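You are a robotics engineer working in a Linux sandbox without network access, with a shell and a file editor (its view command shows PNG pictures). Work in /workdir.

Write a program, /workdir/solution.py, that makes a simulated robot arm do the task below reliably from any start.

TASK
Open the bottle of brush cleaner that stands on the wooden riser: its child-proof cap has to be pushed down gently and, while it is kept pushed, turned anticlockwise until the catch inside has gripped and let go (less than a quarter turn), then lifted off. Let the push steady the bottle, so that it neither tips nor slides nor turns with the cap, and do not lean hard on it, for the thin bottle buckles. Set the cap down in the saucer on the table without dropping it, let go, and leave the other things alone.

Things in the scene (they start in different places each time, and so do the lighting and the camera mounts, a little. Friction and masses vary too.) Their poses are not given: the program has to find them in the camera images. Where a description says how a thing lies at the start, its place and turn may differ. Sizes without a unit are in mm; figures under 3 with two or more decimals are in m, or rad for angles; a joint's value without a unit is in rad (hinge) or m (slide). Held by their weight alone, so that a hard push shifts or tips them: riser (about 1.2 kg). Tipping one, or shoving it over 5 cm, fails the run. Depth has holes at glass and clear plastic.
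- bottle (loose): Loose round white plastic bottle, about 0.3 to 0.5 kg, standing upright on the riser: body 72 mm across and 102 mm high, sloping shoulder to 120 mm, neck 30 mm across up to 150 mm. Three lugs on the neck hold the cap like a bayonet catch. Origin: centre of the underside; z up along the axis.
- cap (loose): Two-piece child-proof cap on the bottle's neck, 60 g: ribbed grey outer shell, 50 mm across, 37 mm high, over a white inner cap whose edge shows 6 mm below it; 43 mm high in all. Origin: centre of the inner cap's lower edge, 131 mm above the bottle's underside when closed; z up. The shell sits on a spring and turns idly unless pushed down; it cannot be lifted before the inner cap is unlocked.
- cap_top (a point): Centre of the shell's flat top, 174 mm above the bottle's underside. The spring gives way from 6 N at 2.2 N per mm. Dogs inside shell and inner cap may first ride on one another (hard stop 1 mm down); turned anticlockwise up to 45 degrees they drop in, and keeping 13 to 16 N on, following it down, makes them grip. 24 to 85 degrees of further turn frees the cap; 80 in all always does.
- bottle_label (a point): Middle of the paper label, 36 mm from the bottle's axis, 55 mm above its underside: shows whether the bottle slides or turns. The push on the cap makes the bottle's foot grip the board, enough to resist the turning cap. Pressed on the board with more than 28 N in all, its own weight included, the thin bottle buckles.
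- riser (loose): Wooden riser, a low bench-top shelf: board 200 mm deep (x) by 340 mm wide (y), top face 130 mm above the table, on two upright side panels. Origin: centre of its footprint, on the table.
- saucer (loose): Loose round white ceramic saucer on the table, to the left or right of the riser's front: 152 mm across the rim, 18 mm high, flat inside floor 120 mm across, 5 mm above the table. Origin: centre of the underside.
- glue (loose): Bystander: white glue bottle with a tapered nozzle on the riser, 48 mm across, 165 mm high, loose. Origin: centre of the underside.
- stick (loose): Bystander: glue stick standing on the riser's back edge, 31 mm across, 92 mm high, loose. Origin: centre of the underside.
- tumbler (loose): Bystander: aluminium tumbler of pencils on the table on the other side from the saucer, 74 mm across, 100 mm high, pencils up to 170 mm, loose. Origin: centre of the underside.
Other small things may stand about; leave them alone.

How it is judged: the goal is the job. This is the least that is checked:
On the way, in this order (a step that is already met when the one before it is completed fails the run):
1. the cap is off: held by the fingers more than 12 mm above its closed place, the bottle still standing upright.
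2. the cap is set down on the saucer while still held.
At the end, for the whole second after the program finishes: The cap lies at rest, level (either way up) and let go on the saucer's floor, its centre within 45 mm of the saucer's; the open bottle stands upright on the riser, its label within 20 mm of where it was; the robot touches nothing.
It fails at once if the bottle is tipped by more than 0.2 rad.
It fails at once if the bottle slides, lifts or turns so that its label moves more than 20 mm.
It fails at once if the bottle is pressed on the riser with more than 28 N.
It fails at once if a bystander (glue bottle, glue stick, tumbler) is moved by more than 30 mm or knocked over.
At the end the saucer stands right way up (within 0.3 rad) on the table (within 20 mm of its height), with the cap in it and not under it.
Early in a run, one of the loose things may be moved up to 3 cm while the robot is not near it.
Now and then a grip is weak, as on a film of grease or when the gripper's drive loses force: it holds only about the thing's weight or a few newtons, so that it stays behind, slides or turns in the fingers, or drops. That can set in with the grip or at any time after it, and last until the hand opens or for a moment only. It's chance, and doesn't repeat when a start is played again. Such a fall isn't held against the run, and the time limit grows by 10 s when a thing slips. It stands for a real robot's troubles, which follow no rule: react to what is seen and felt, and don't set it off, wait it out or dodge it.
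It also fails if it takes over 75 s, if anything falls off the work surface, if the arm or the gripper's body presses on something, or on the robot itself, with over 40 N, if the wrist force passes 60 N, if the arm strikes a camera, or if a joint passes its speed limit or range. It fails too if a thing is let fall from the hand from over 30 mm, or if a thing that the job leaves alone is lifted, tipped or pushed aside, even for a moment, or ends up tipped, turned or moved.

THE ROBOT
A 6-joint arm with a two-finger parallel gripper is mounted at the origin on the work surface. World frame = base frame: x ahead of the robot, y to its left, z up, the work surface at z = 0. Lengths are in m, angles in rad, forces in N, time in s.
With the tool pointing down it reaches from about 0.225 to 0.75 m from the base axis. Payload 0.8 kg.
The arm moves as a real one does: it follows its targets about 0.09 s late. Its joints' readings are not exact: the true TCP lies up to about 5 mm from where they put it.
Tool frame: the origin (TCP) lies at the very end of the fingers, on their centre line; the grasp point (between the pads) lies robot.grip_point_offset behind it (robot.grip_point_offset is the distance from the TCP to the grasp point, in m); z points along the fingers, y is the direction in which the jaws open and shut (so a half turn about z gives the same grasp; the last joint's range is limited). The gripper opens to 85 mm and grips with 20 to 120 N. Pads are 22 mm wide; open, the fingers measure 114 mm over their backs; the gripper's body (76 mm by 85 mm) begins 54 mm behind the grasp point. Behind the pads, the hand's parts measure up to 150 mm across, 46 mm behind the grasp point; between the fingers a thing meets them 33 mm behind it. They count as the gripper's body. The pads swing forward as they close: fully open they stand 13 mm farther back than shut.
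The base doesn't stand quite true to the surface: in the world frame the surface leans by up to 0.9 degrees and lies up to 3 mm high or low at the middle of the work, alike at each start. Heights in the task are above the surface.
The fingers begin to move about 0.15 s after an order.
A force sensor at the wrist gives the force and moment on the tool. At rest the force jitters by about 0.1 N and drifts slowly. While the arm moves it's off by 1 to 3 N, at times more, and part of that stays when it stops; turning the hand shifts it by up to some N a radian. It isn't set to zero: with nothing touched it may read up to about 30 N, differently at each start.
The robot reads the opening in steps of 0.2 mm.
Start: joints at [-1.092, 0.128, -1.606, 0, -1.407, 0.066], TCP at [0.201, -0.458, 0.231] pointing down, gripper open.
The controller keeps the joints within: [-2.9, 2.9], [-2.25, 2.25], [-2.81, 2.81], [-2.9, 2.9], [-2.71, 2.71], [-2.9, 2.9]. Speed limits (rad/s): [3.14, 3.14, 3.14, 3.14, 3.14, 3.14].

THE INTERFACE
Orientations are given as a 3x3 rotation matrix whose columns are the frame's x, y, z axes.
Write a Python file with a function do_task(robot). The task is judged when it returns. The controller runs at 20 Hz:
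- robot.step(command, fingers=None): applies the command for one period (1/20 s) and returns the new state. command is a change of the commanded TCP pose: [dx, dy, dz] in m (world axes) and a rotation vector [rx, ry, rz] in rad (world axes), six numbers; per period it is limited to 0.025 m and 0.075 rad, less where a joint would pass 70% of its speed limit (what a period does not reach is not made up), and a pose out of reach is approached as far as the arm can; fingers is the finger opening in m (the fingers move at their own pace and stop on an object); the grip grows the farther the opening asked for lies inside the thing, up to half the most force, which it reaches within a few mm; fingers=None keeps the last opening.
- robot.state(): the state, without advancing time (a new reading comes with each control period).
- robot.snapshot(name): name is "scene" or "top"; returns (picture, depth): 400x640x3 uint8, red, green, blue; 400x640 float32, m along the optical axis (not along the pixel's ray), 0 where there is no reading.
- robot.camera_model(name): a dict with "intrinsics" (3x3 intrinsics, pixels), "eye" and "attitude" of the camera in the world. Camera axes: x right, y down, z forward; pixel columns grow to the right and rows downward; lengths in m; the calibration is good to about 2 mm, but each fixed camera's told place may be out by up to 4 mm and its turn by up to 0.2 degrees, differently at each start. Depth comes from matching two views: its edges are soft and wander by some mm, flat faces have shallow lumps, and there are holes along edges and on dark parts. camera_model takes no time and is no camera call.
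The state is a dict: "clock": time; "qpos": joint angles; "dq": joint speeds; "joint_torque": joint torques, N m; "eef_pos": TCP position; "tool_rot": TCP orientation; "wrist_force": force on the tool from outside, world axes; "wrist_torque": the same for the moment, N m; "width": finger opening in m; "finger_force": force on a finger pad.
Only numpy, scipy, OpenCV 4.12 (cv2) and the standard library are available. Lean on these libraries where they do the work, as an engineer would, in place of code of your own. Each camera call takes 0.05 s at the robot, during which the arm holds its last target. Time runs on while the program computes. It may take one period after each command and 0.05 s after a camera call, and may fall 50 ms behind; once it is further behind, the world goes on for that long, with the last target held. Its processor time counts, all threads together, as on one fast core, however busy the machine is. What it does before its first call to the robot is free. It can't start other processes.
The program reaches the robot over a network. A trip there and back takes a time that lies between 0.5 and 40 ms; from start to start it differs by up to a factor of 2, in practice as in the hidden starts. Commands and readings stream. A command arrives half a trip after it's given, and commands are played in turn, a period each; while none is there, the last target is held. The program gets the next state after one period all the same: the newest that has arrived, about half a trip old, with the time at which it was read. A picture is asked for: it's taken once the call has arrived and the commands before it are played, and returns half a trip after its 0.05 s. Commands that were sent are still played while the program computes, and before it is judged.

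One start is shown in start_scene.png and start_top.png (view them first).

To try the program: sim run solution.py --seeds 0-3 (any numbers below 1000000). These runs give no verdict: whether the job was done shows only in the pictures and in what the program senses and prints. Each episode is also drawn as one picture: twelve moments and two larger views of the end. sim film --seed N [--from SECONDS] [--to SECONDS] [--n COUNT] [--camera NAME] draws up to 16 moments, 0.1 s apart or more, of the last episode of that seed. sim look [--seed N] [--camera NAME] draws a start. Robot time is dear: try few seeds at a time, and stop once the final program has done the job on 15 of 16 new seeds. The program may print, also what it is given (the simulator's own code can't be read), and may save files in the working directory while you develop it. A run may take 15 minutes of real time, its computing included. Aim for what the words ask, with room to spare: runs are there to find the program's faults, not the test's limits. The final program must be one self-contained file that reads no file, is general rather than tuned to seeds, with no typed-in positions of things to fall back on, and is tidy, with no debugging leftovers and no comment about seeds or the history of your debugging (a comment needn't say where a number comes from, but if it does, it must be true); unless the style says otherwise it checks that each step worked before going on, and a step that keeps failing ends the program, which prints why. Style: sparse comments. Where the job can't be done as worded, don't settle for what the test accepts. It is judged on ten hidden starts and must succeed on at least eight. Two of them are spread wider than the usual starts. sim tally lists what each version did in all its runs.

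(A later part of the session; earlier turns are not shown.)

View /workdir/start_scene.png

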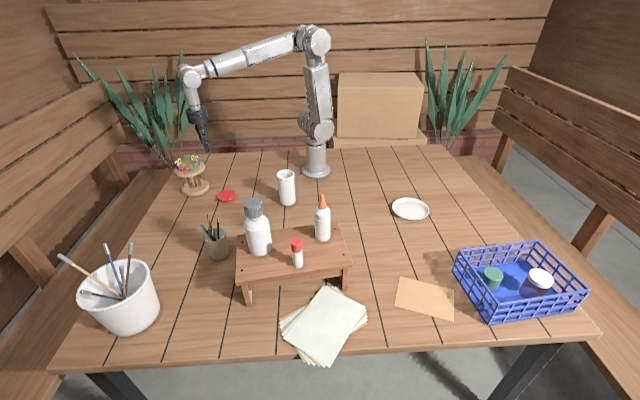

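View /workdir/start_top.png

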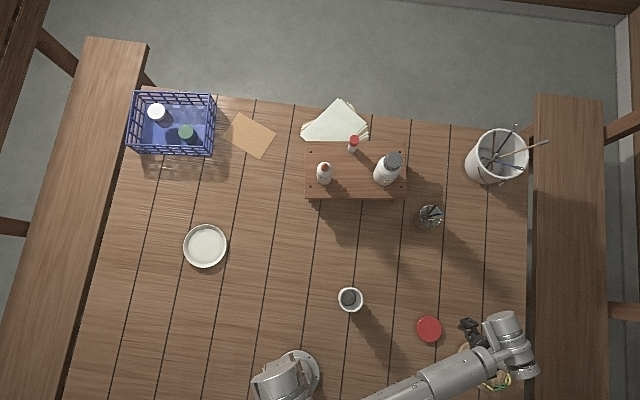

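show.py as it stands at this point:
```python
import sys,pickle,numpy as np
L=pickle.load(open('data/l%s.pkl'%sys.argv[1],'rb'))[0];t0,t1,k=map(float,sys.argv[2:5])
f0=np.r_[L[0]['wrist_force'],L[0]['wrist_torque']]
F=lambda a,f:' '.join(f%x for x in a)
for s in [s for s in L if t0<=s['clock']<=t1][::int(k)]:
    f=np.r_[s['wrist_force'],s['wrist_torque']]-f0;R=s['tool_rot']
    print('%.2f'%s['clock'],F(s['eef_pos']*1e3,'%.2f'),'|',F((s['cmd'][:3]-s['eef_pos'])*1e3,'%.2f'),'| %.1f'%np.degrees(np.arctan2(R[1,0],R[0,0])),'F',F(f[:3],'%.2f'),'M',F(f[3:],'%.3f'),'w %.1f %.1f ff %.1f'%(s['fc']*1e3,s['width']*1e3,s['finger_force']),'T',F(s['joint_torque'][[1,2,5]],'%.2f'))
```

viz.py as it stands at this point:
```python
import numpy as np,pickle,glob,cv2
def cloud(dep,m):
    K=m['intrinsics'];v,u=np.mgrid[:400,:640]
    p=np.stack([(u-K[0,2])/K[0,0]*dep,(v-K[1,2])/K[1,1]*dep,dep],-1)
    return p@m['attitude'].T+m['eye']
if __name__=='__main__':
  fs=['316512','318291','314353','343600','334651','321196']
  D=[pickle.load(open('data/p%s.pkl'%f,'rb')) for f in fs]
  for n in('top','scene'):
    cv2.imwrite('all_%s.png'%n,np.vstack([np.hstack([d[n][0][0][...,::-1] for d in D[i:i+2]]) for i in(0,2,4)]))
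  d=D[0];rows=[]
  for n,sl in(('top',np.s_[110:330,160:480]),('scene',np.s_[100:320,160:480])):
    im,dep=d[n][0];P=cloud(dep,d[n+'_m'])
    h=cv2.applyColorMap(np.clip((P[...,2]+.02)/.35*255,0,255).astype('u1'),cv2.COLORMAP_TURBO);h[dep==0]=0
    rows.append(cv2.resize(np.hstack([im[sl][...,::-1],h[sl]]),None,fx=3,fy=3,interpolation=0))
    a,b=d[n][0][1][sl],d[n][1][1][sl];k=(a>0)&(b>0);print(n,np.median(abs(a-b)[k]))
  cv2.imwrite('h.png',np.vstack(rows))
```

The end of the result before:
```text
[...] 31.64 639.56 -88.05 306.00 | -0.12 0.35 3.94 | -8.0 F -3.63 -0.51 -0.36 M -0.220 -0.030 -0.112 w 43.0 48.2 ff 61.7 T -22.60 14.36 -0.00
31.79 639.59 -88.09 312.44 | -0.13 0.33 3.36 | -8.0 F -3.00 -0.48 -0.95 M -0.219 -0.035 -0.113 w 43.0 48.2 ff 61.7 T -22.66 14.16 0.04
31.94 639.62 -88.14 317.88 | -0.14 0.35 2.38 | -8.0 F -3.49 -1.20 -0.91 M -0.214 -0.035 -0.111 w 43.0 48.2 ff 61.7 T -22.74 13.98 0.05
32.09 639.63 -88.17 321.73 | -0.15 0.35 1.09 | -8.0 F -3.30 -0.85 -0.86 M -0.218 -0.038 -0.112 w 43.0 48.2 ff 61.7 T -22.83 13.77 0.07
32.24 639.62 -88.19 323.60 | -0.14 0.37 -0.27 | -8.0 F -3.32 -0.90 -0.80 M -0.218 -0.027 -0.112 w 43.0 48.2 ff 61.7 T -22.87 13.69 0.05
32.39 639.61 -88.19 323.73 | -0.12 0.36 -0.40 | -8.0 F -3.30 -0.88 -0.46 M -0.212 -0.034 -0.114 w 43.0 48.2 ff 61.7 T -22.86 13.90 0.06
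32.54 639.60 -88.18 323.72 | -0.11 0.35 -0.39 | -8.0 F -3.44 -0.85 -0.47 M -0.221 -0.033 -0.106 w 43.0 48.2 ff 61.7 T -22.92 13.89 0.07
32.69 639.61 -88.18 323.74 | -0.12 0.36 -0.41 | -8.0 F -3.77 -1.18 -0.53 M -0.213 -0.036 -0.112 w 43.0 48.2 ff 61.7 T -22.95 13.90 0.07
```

View /workdir/pics/film_7_0.png

```bash
cd /workdir; python3 show.py 316512 10.3 10.8 1; python3 show.py 316512 16.7 17.1 1;python3 show.py 316512 19 19.4 1; python3 show.py 316512 23.9 24.8 1
cat > crops.py <<'E'
import sys,pickle,numpy as np,cv2
L,S,M=pickle.load(open('data/l%s.pkl'%sys.argv[1],'rb'))
print([(i,s[0],round(s[1],1)) for i,s in enumerate(S)])
from viz import cloud
o=[]
for i in map(int,sys.argv[2:]):
    n,t,(im,d)=S[i];P=cloud(d,M[n]);h=cv2.applyColorMap(np.clip((P[...,2]+.02)/.45*255,0,255).astype('u1'),cv2.COLORMAP_TURBO);h[d==0]=0
    sl=np.s_[130:260,250:370]
    o.append(cv2.resize(np.vstack([im[sl][...,::-1],h[sl]]),None,fx=4,fy=4,interpolation=0))
cv2.imwrite('h.png',np.hstack(o))
E
python3 crops.py 316512 4 6 8 10
```

View /workdir/h.png

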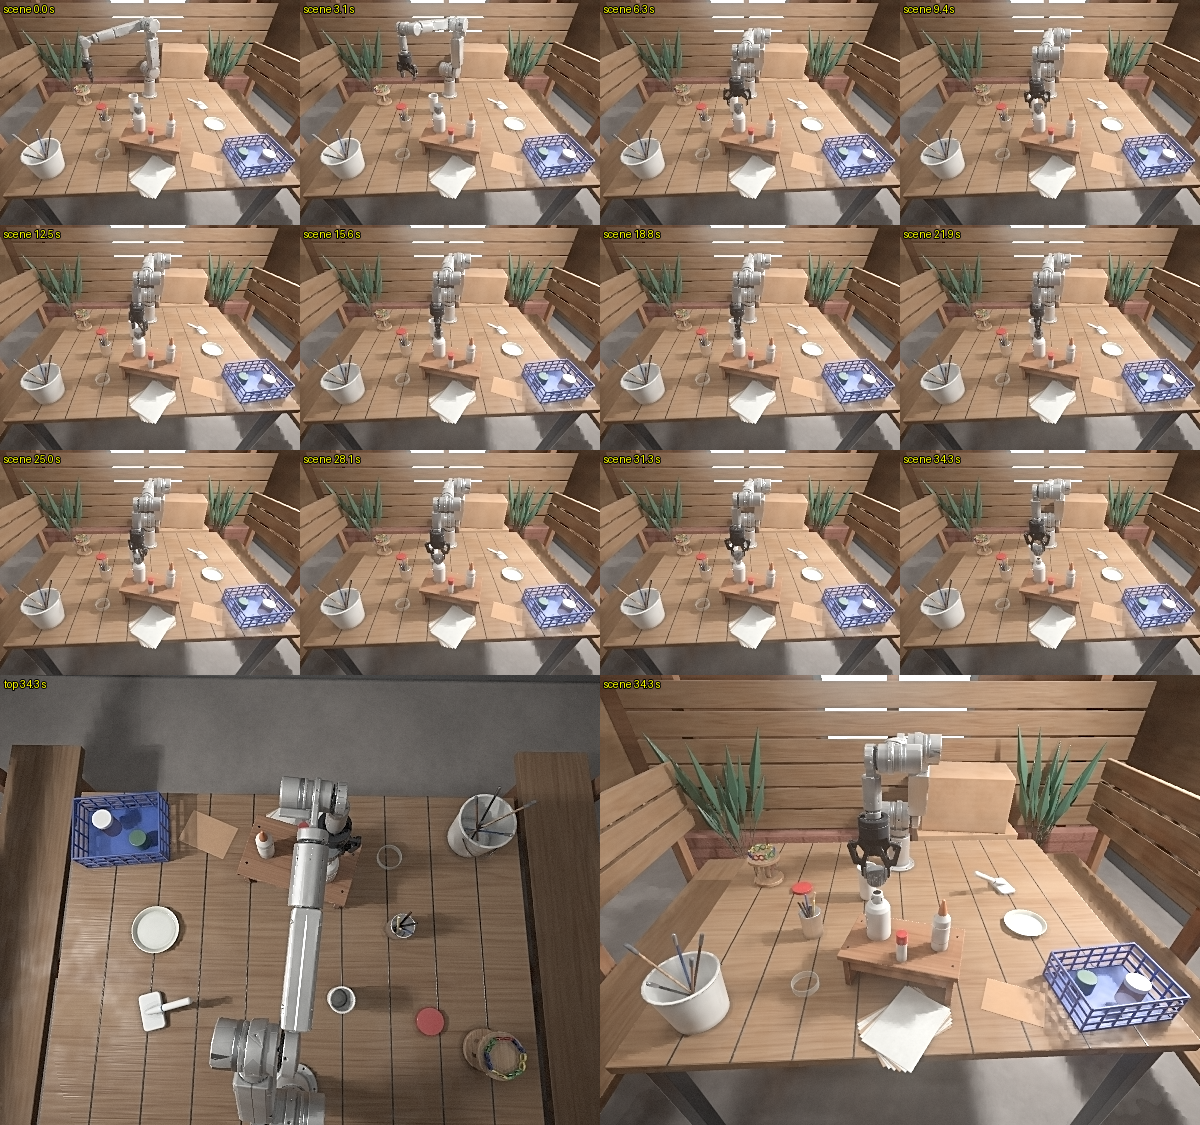

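```text
10.33 637.13 -90.21 274.74 | -0.11 0.29 -0.46 | 0.0 F -3.60 -1.47 -0.11 M -0.250 -0.051 -0.131 w 55.6 57.6 ff 0.0 T -25.85 12.23 -0.06
10.38 637.15 -90.21 274.73 | -0.13 0.29 -0.46 | 0.0 F -3.85 -1.56 0.07 M -0.248 -0.052 -0.129 w 55.0 56.8 ff 0.0 T -25.88 12.21 -0.05
10.43 637.14 -90.21 274.73 | -0.12 0.29 -0.46 | 0.0 F -3.60 -1.74 -0.06 M -0.244 -0.050 -0.130 w 54.4 56.3 ff 0.0 T -25.87 12.23 -0.06
10.48 637.14 -90.22 274.73 | -0.12 0.30 -0.45 | 0.0 F -3.50 -1.54 0.08 M -0.247 -0.053 -0.134 w 53.8 55.6 ff 0.0 T -25.87 12.23 -0.05
10.53 637.14 -90.19 274.74 | -0.12 0.27 -0.46 | 0.0 F -3.49 -0.73 0.93 M -0.077 -0.048 -0.125 w 53.2 55.1 ff 0.4 T -25.87 12.21 -0.07
10.58 637.17 -90.03 274.76 | -0.15 0.11 -0.49 | 0.0 F -3.68 -0.38 1.22 M -0.004 -0.041 -0.130 w 85.0 54.6 ff 0.6 T -25.87 12.21 -0.07
10.63 637.18 -89.90 274.76 | -0.16 -0.02 -0.48 | 0.0 F -3.46 -0.58 1.50 M -0.005 -0.051 -0.126 w 85.0 53.9 ff 0.6 T -25.86 12.22 -0.07
10.68 637.21 -89.81 274.75 | -0.18 -0.11 -0.48 | 0.0 F -3.40 -0.24 1.55 M -0.003 -0.054 -0.126 w 85.0 53.4 ff 0.6 T -25.86 12.22 -0.06
10.73 637.19 -89.83 274.71 | -0.17 -0.09 -0.44 | 0.0 F -3.61 -2.09 -0.39 M -0.271 -0.043 -0.127 w 85.0 55.6 ff 0.0 T -25.88 12.21 -0.06
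10.78 637.19 -89.82 274.72 | -0.17 -0.10 -0.45 | 0.0 F -3.91 -1.77 0.11 M -0.234 -0.063 -0.132 w 85.0 62.7 ff 0.0 T -25.88 12.21 -0.07
16.73 637.15 -87.65 274.73 | -0.13 0.28 -0.43 | -90.0 F 1.40 -0.32 0.12 M 0.074 -0.071 0.016 w 53.8 55.6 ff 0.0 T -22.02 14.11 -0.03
16.78 637.15 -87.65 274.73 | -0.13 0.28 -0.43 | -90.0 F 1.30 -0.60 -0.01 M 0.083 -0.064 0.022 w 53.2 55.1 ff 0.0 T -22.01 14.12 -0.02
16.83 637.20 -87.65 274.81 | -0.18 0.28 -0.51 | -90.0 F 2.48 -0.34 0.93 M 0.081 -0.306 0.018 w 52.6 54.6 ff 0.6 T -22.03 13.60 0.00
16.88 637.31 -87.67 274.96 | -0.28 0.30 -0.66 | -90.0 F 2.78 -0.59 1.06 M 0.082 -0.308 0.013 w 85.0 53.9 ff 0.6 T -22.04 13.19 -0.03
16.93 637.38 -87.68 275.08 | -0.36 0.31 -0.78 | -90.0 F 2.53 -0.67 1.27 M 0.084 -0.298 0.016 w 85.0 53.4 ff 0.6 T -22.01 13.05 -0.02
16.98 637.46 -87.67 275.20 | -0.44 0.30 -0.90 | -90.0 F 2.73 -0.38 1.90 M 0.078 -0.337 0.013 w 85.0 52.6 ff 0.7 T -22.02 12.80 -0.02
17.03 637.43 -87.68 275.15 | -0.41 0.31 -0.85 | -90.0 F 2.03 -0.60 0.11 M 0.084 -0.120 0.022 w 85.0 55.1 ff 0.0 T -22.22 12.96 -0.01
17.08 637.40 -87.69 275.12 | -0.38 0.33 -0.82 | -90.0 F 1.64 -0.54 0.14 M 0.081 -0.069 0.014 w 85.0 62.0 ff 0.0 T -22.17 12.95 -0.01
19.03 639.46 -87.68 274.72 | -0.13 0.31 -0.43 | -90.0 F 1.30 -0.76 -0.32 M 0.075 -0.069 0.023 w 50.0 53.1 ff 0.0 T -27.05 11.54 0.06
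19.08 639.46 -87.66 274.72 | -0.13 0.29 -0.43 | -90.0 F 1.24 -0.64 -0.15 M 0.075 -0.070 0.022 w 49.0 52.2 ff 0.0 T -27.08 11.52 0.06
19.13 639.46 -87.67 274.72 | -0.14 0.30 -0.43 | -90.0 F 1.57 -0.69 -0.09 M 0.078 -0.064 0.013 w 48.0 51.2 ff 0.0 T -27.10 11.52 0.08
19.18 639.49 -87.66 274.72 | -0.16 0.29 -0.43 | -90.0 F 2.04 -0.93 0.66 M 0.074 -0.238 0.017 w 47.0 50.2 ff 0.4 T -27.11 11.52 0.05
19.23 639.52 -87.66 274.87 | -0.20 0.29 -0.58 | -90.0 F 2.80 -0.31 2.22 M 0.085 -0.376 0.017 w 46.0 49.4 ff 14.6 T -25.85 11.53 0.07
19.28 639.51 -87.65 275.04 | -0.18 0.29 -0.75 | -90.0 F 2.24 -0.65 1.85 M 0.079 -0.338 0.023 w 45.0 48.7 ff 37.6 T -25.31 11.51 0.06
19.33 639.49 -87.68 275.15 | -0.16 0.31 -0.86 | -90.0 F 2.16 -0.71 2.03 M 0.072 -0.312 0.016 w 44.0 48.2 ff 61.3 T -25.07 11.52 0.05
19.38 639.48 -87.67 275.16 | -0.16 0.30 -0.87 | -90.0 F 2.47 -0.49 1.60 M 0.067 -0.330 0.016 w 43.0 48.2 ff 61.4 T -25.48 11.51 0.08
23.93 639.65 -87.77 272.06 | -0.34 0.45 -3.45 | -62.2 F -0.98 0.48 10.89 M 0.108 0.286 -0.004 w 43.0 48.2 ff 62.2 T -19.53 6.91 -0.05
23.98 639.66 -87.76 272.05 | -0.35 0.45 -3.48 | -61.5 F -1.46 0.47 11.60 M 0.096 0.300 -0.012 w 43.0 48.2 ff 62.2 T -19.49 6.90 -0.05
24.03 639.65 -87.77 272.03 | -0.34 0.46 -3.49 | -60.7 F -2.22 0.73 10.90 M 0.102 0.289 -0.011 w 43.0 48.2 ff 62.2 T -19.48 6.88 -0.06
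24.08 639.66 -87.77 272.01 | -0.35 0.46 -3.52 | -60.0 F -1.70 1.06 11.16 M 0.118 0.296 -0.007 w 43.0 48.2 ff 62.2 T -19.41 6.86 -0.08
24.13 639.66 -87.77 272.00 | -0.35 0.46 -3.56 | -59.2 F -1.66 1.23 11.63 M 0.139 0.304 -0.033 w 43.0 48.2 ff 62.3 T -19.34 6.80 -0.09
24.18 639.69 -87.77 271.99 | -0.38 0.46 -3.58 | -58.5 F -1.80 0.96 11.69 M 0.104 0.275 -0.047 w 43.0 48.2 ff 62.3 T -19.28 6.72 -0.12
24.23 639.74 -87.79 272.02 | -0.43 0.48 -3.64 | -57.7 F -1.09 0.94 11.74 M 0.063 0.265 -0.042 w 43.0 48.2 ff 62.3 T -19.26 6.71 -0.11
24.28 639.77 -87.83 271.99 | -0.46 0.51 -3.64 | -57.0 F -0.99 1.07 11.98 M 0.065 0.249 -0.042 w 43.0 48.2 ff 62.3 T -19.23 6.65 -0.12
24.33 639.81 -87.83 271.99 | -0.51 0.52 -3.67 | -56.2 F -1.72 0.23 12.18 M 0.035 0.241 -0.043 w 43.0 48.2 ff 62.3 T -19.21 6.62 -0.11
24.38 639.84 -87.86 272.01 | -0.53 0.55 -3.71 | -55.5 F -1.85 0.41 11.51 M 0.032 0.218 -0.048 w 43.0 48.2 ff 62.3 T -19.22 6.55 -0.10
24.43 639.87 -87.88 271.98 | -0.56 0.56 -3.71 | -54.7 F -1.54 0.14 12.10 M 0.013 0.208 -0.059 w 43.0 48.2 ff 62.3 T -19.19 6.54 -0.09
24.48 639.90 -87.88 271.98 | -0.59 0.57 -3.73 | -54.0 F -1.75 0.27 11.53 M 0.004 0.200 -0.047 w 43.0 48.2 ff 62.3 T -19.16 6.45 -0.09
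24.53 639.92 -87.93 271.96 | -0.61 0.62 -3.75 | -53.2 F -1.62 -0.14 12.38 M -0.004 0.190 -0.051 w 43.0 48.2 ff 62.3 T -19.14 6.43 -0.10
24.58 639.94 -87.91 271.97 | -0.63 0.60 -3.77 | -52.5 F -1.28 0.47 12.46 M -0.014 0.180 -0.047 w 43.0 48.2 ff 62.3 T -19.12 6.40 -0.11
24.63 639.97 -87.93 271.96 | -0.66 0.62 -3.78 | -51.7 F -1.45 0.66 11.68 M -0.024 0.170 -0.057 w 43.0 48.2 ff 62.3 T -19.08 6.39 -0.11
24.68 639.99 -87.95 271.97 | -0.68 0.64 -3.82 | -51.0 F -1.91 0.85 12.11 M -0.036 0.159 -0.053 w 43.0 48.2 ff 62.3 T -19.08 6.35 -0.09
24.73 640.00 -87.96 271.96 | -0.69 0.65 -3.83 | -50.2 F -2.24 0.04 12.04 M -0.046 0.156 -0.053 w 43.0 48.2 ff 62.3 T -19.05 6.33 -0.10
24.78 640.02 -87.93 271.94 | -0.71 0.62 -3.84 | -49.5 F -2.19 0.21 12.19 M -0.053 0.150 -0.055 w 43.0 48.2 ff 62.3 T -19.04 6.30 -0.08
[(0, 'top', 0.1), (1, 'top', 0.1), (2, 'scene', 0.2), (3, 'scene', 0.3), (4, 'scene', 5.2), (5, 'scene', 5.3), (6, 'scene', 30.7), (7, 'scene', 30.8), (8, 'scene', 32.8), (9, 'scene', 32.9), (10, 'top', 32.9), (11, 'top', 33.0)]
```

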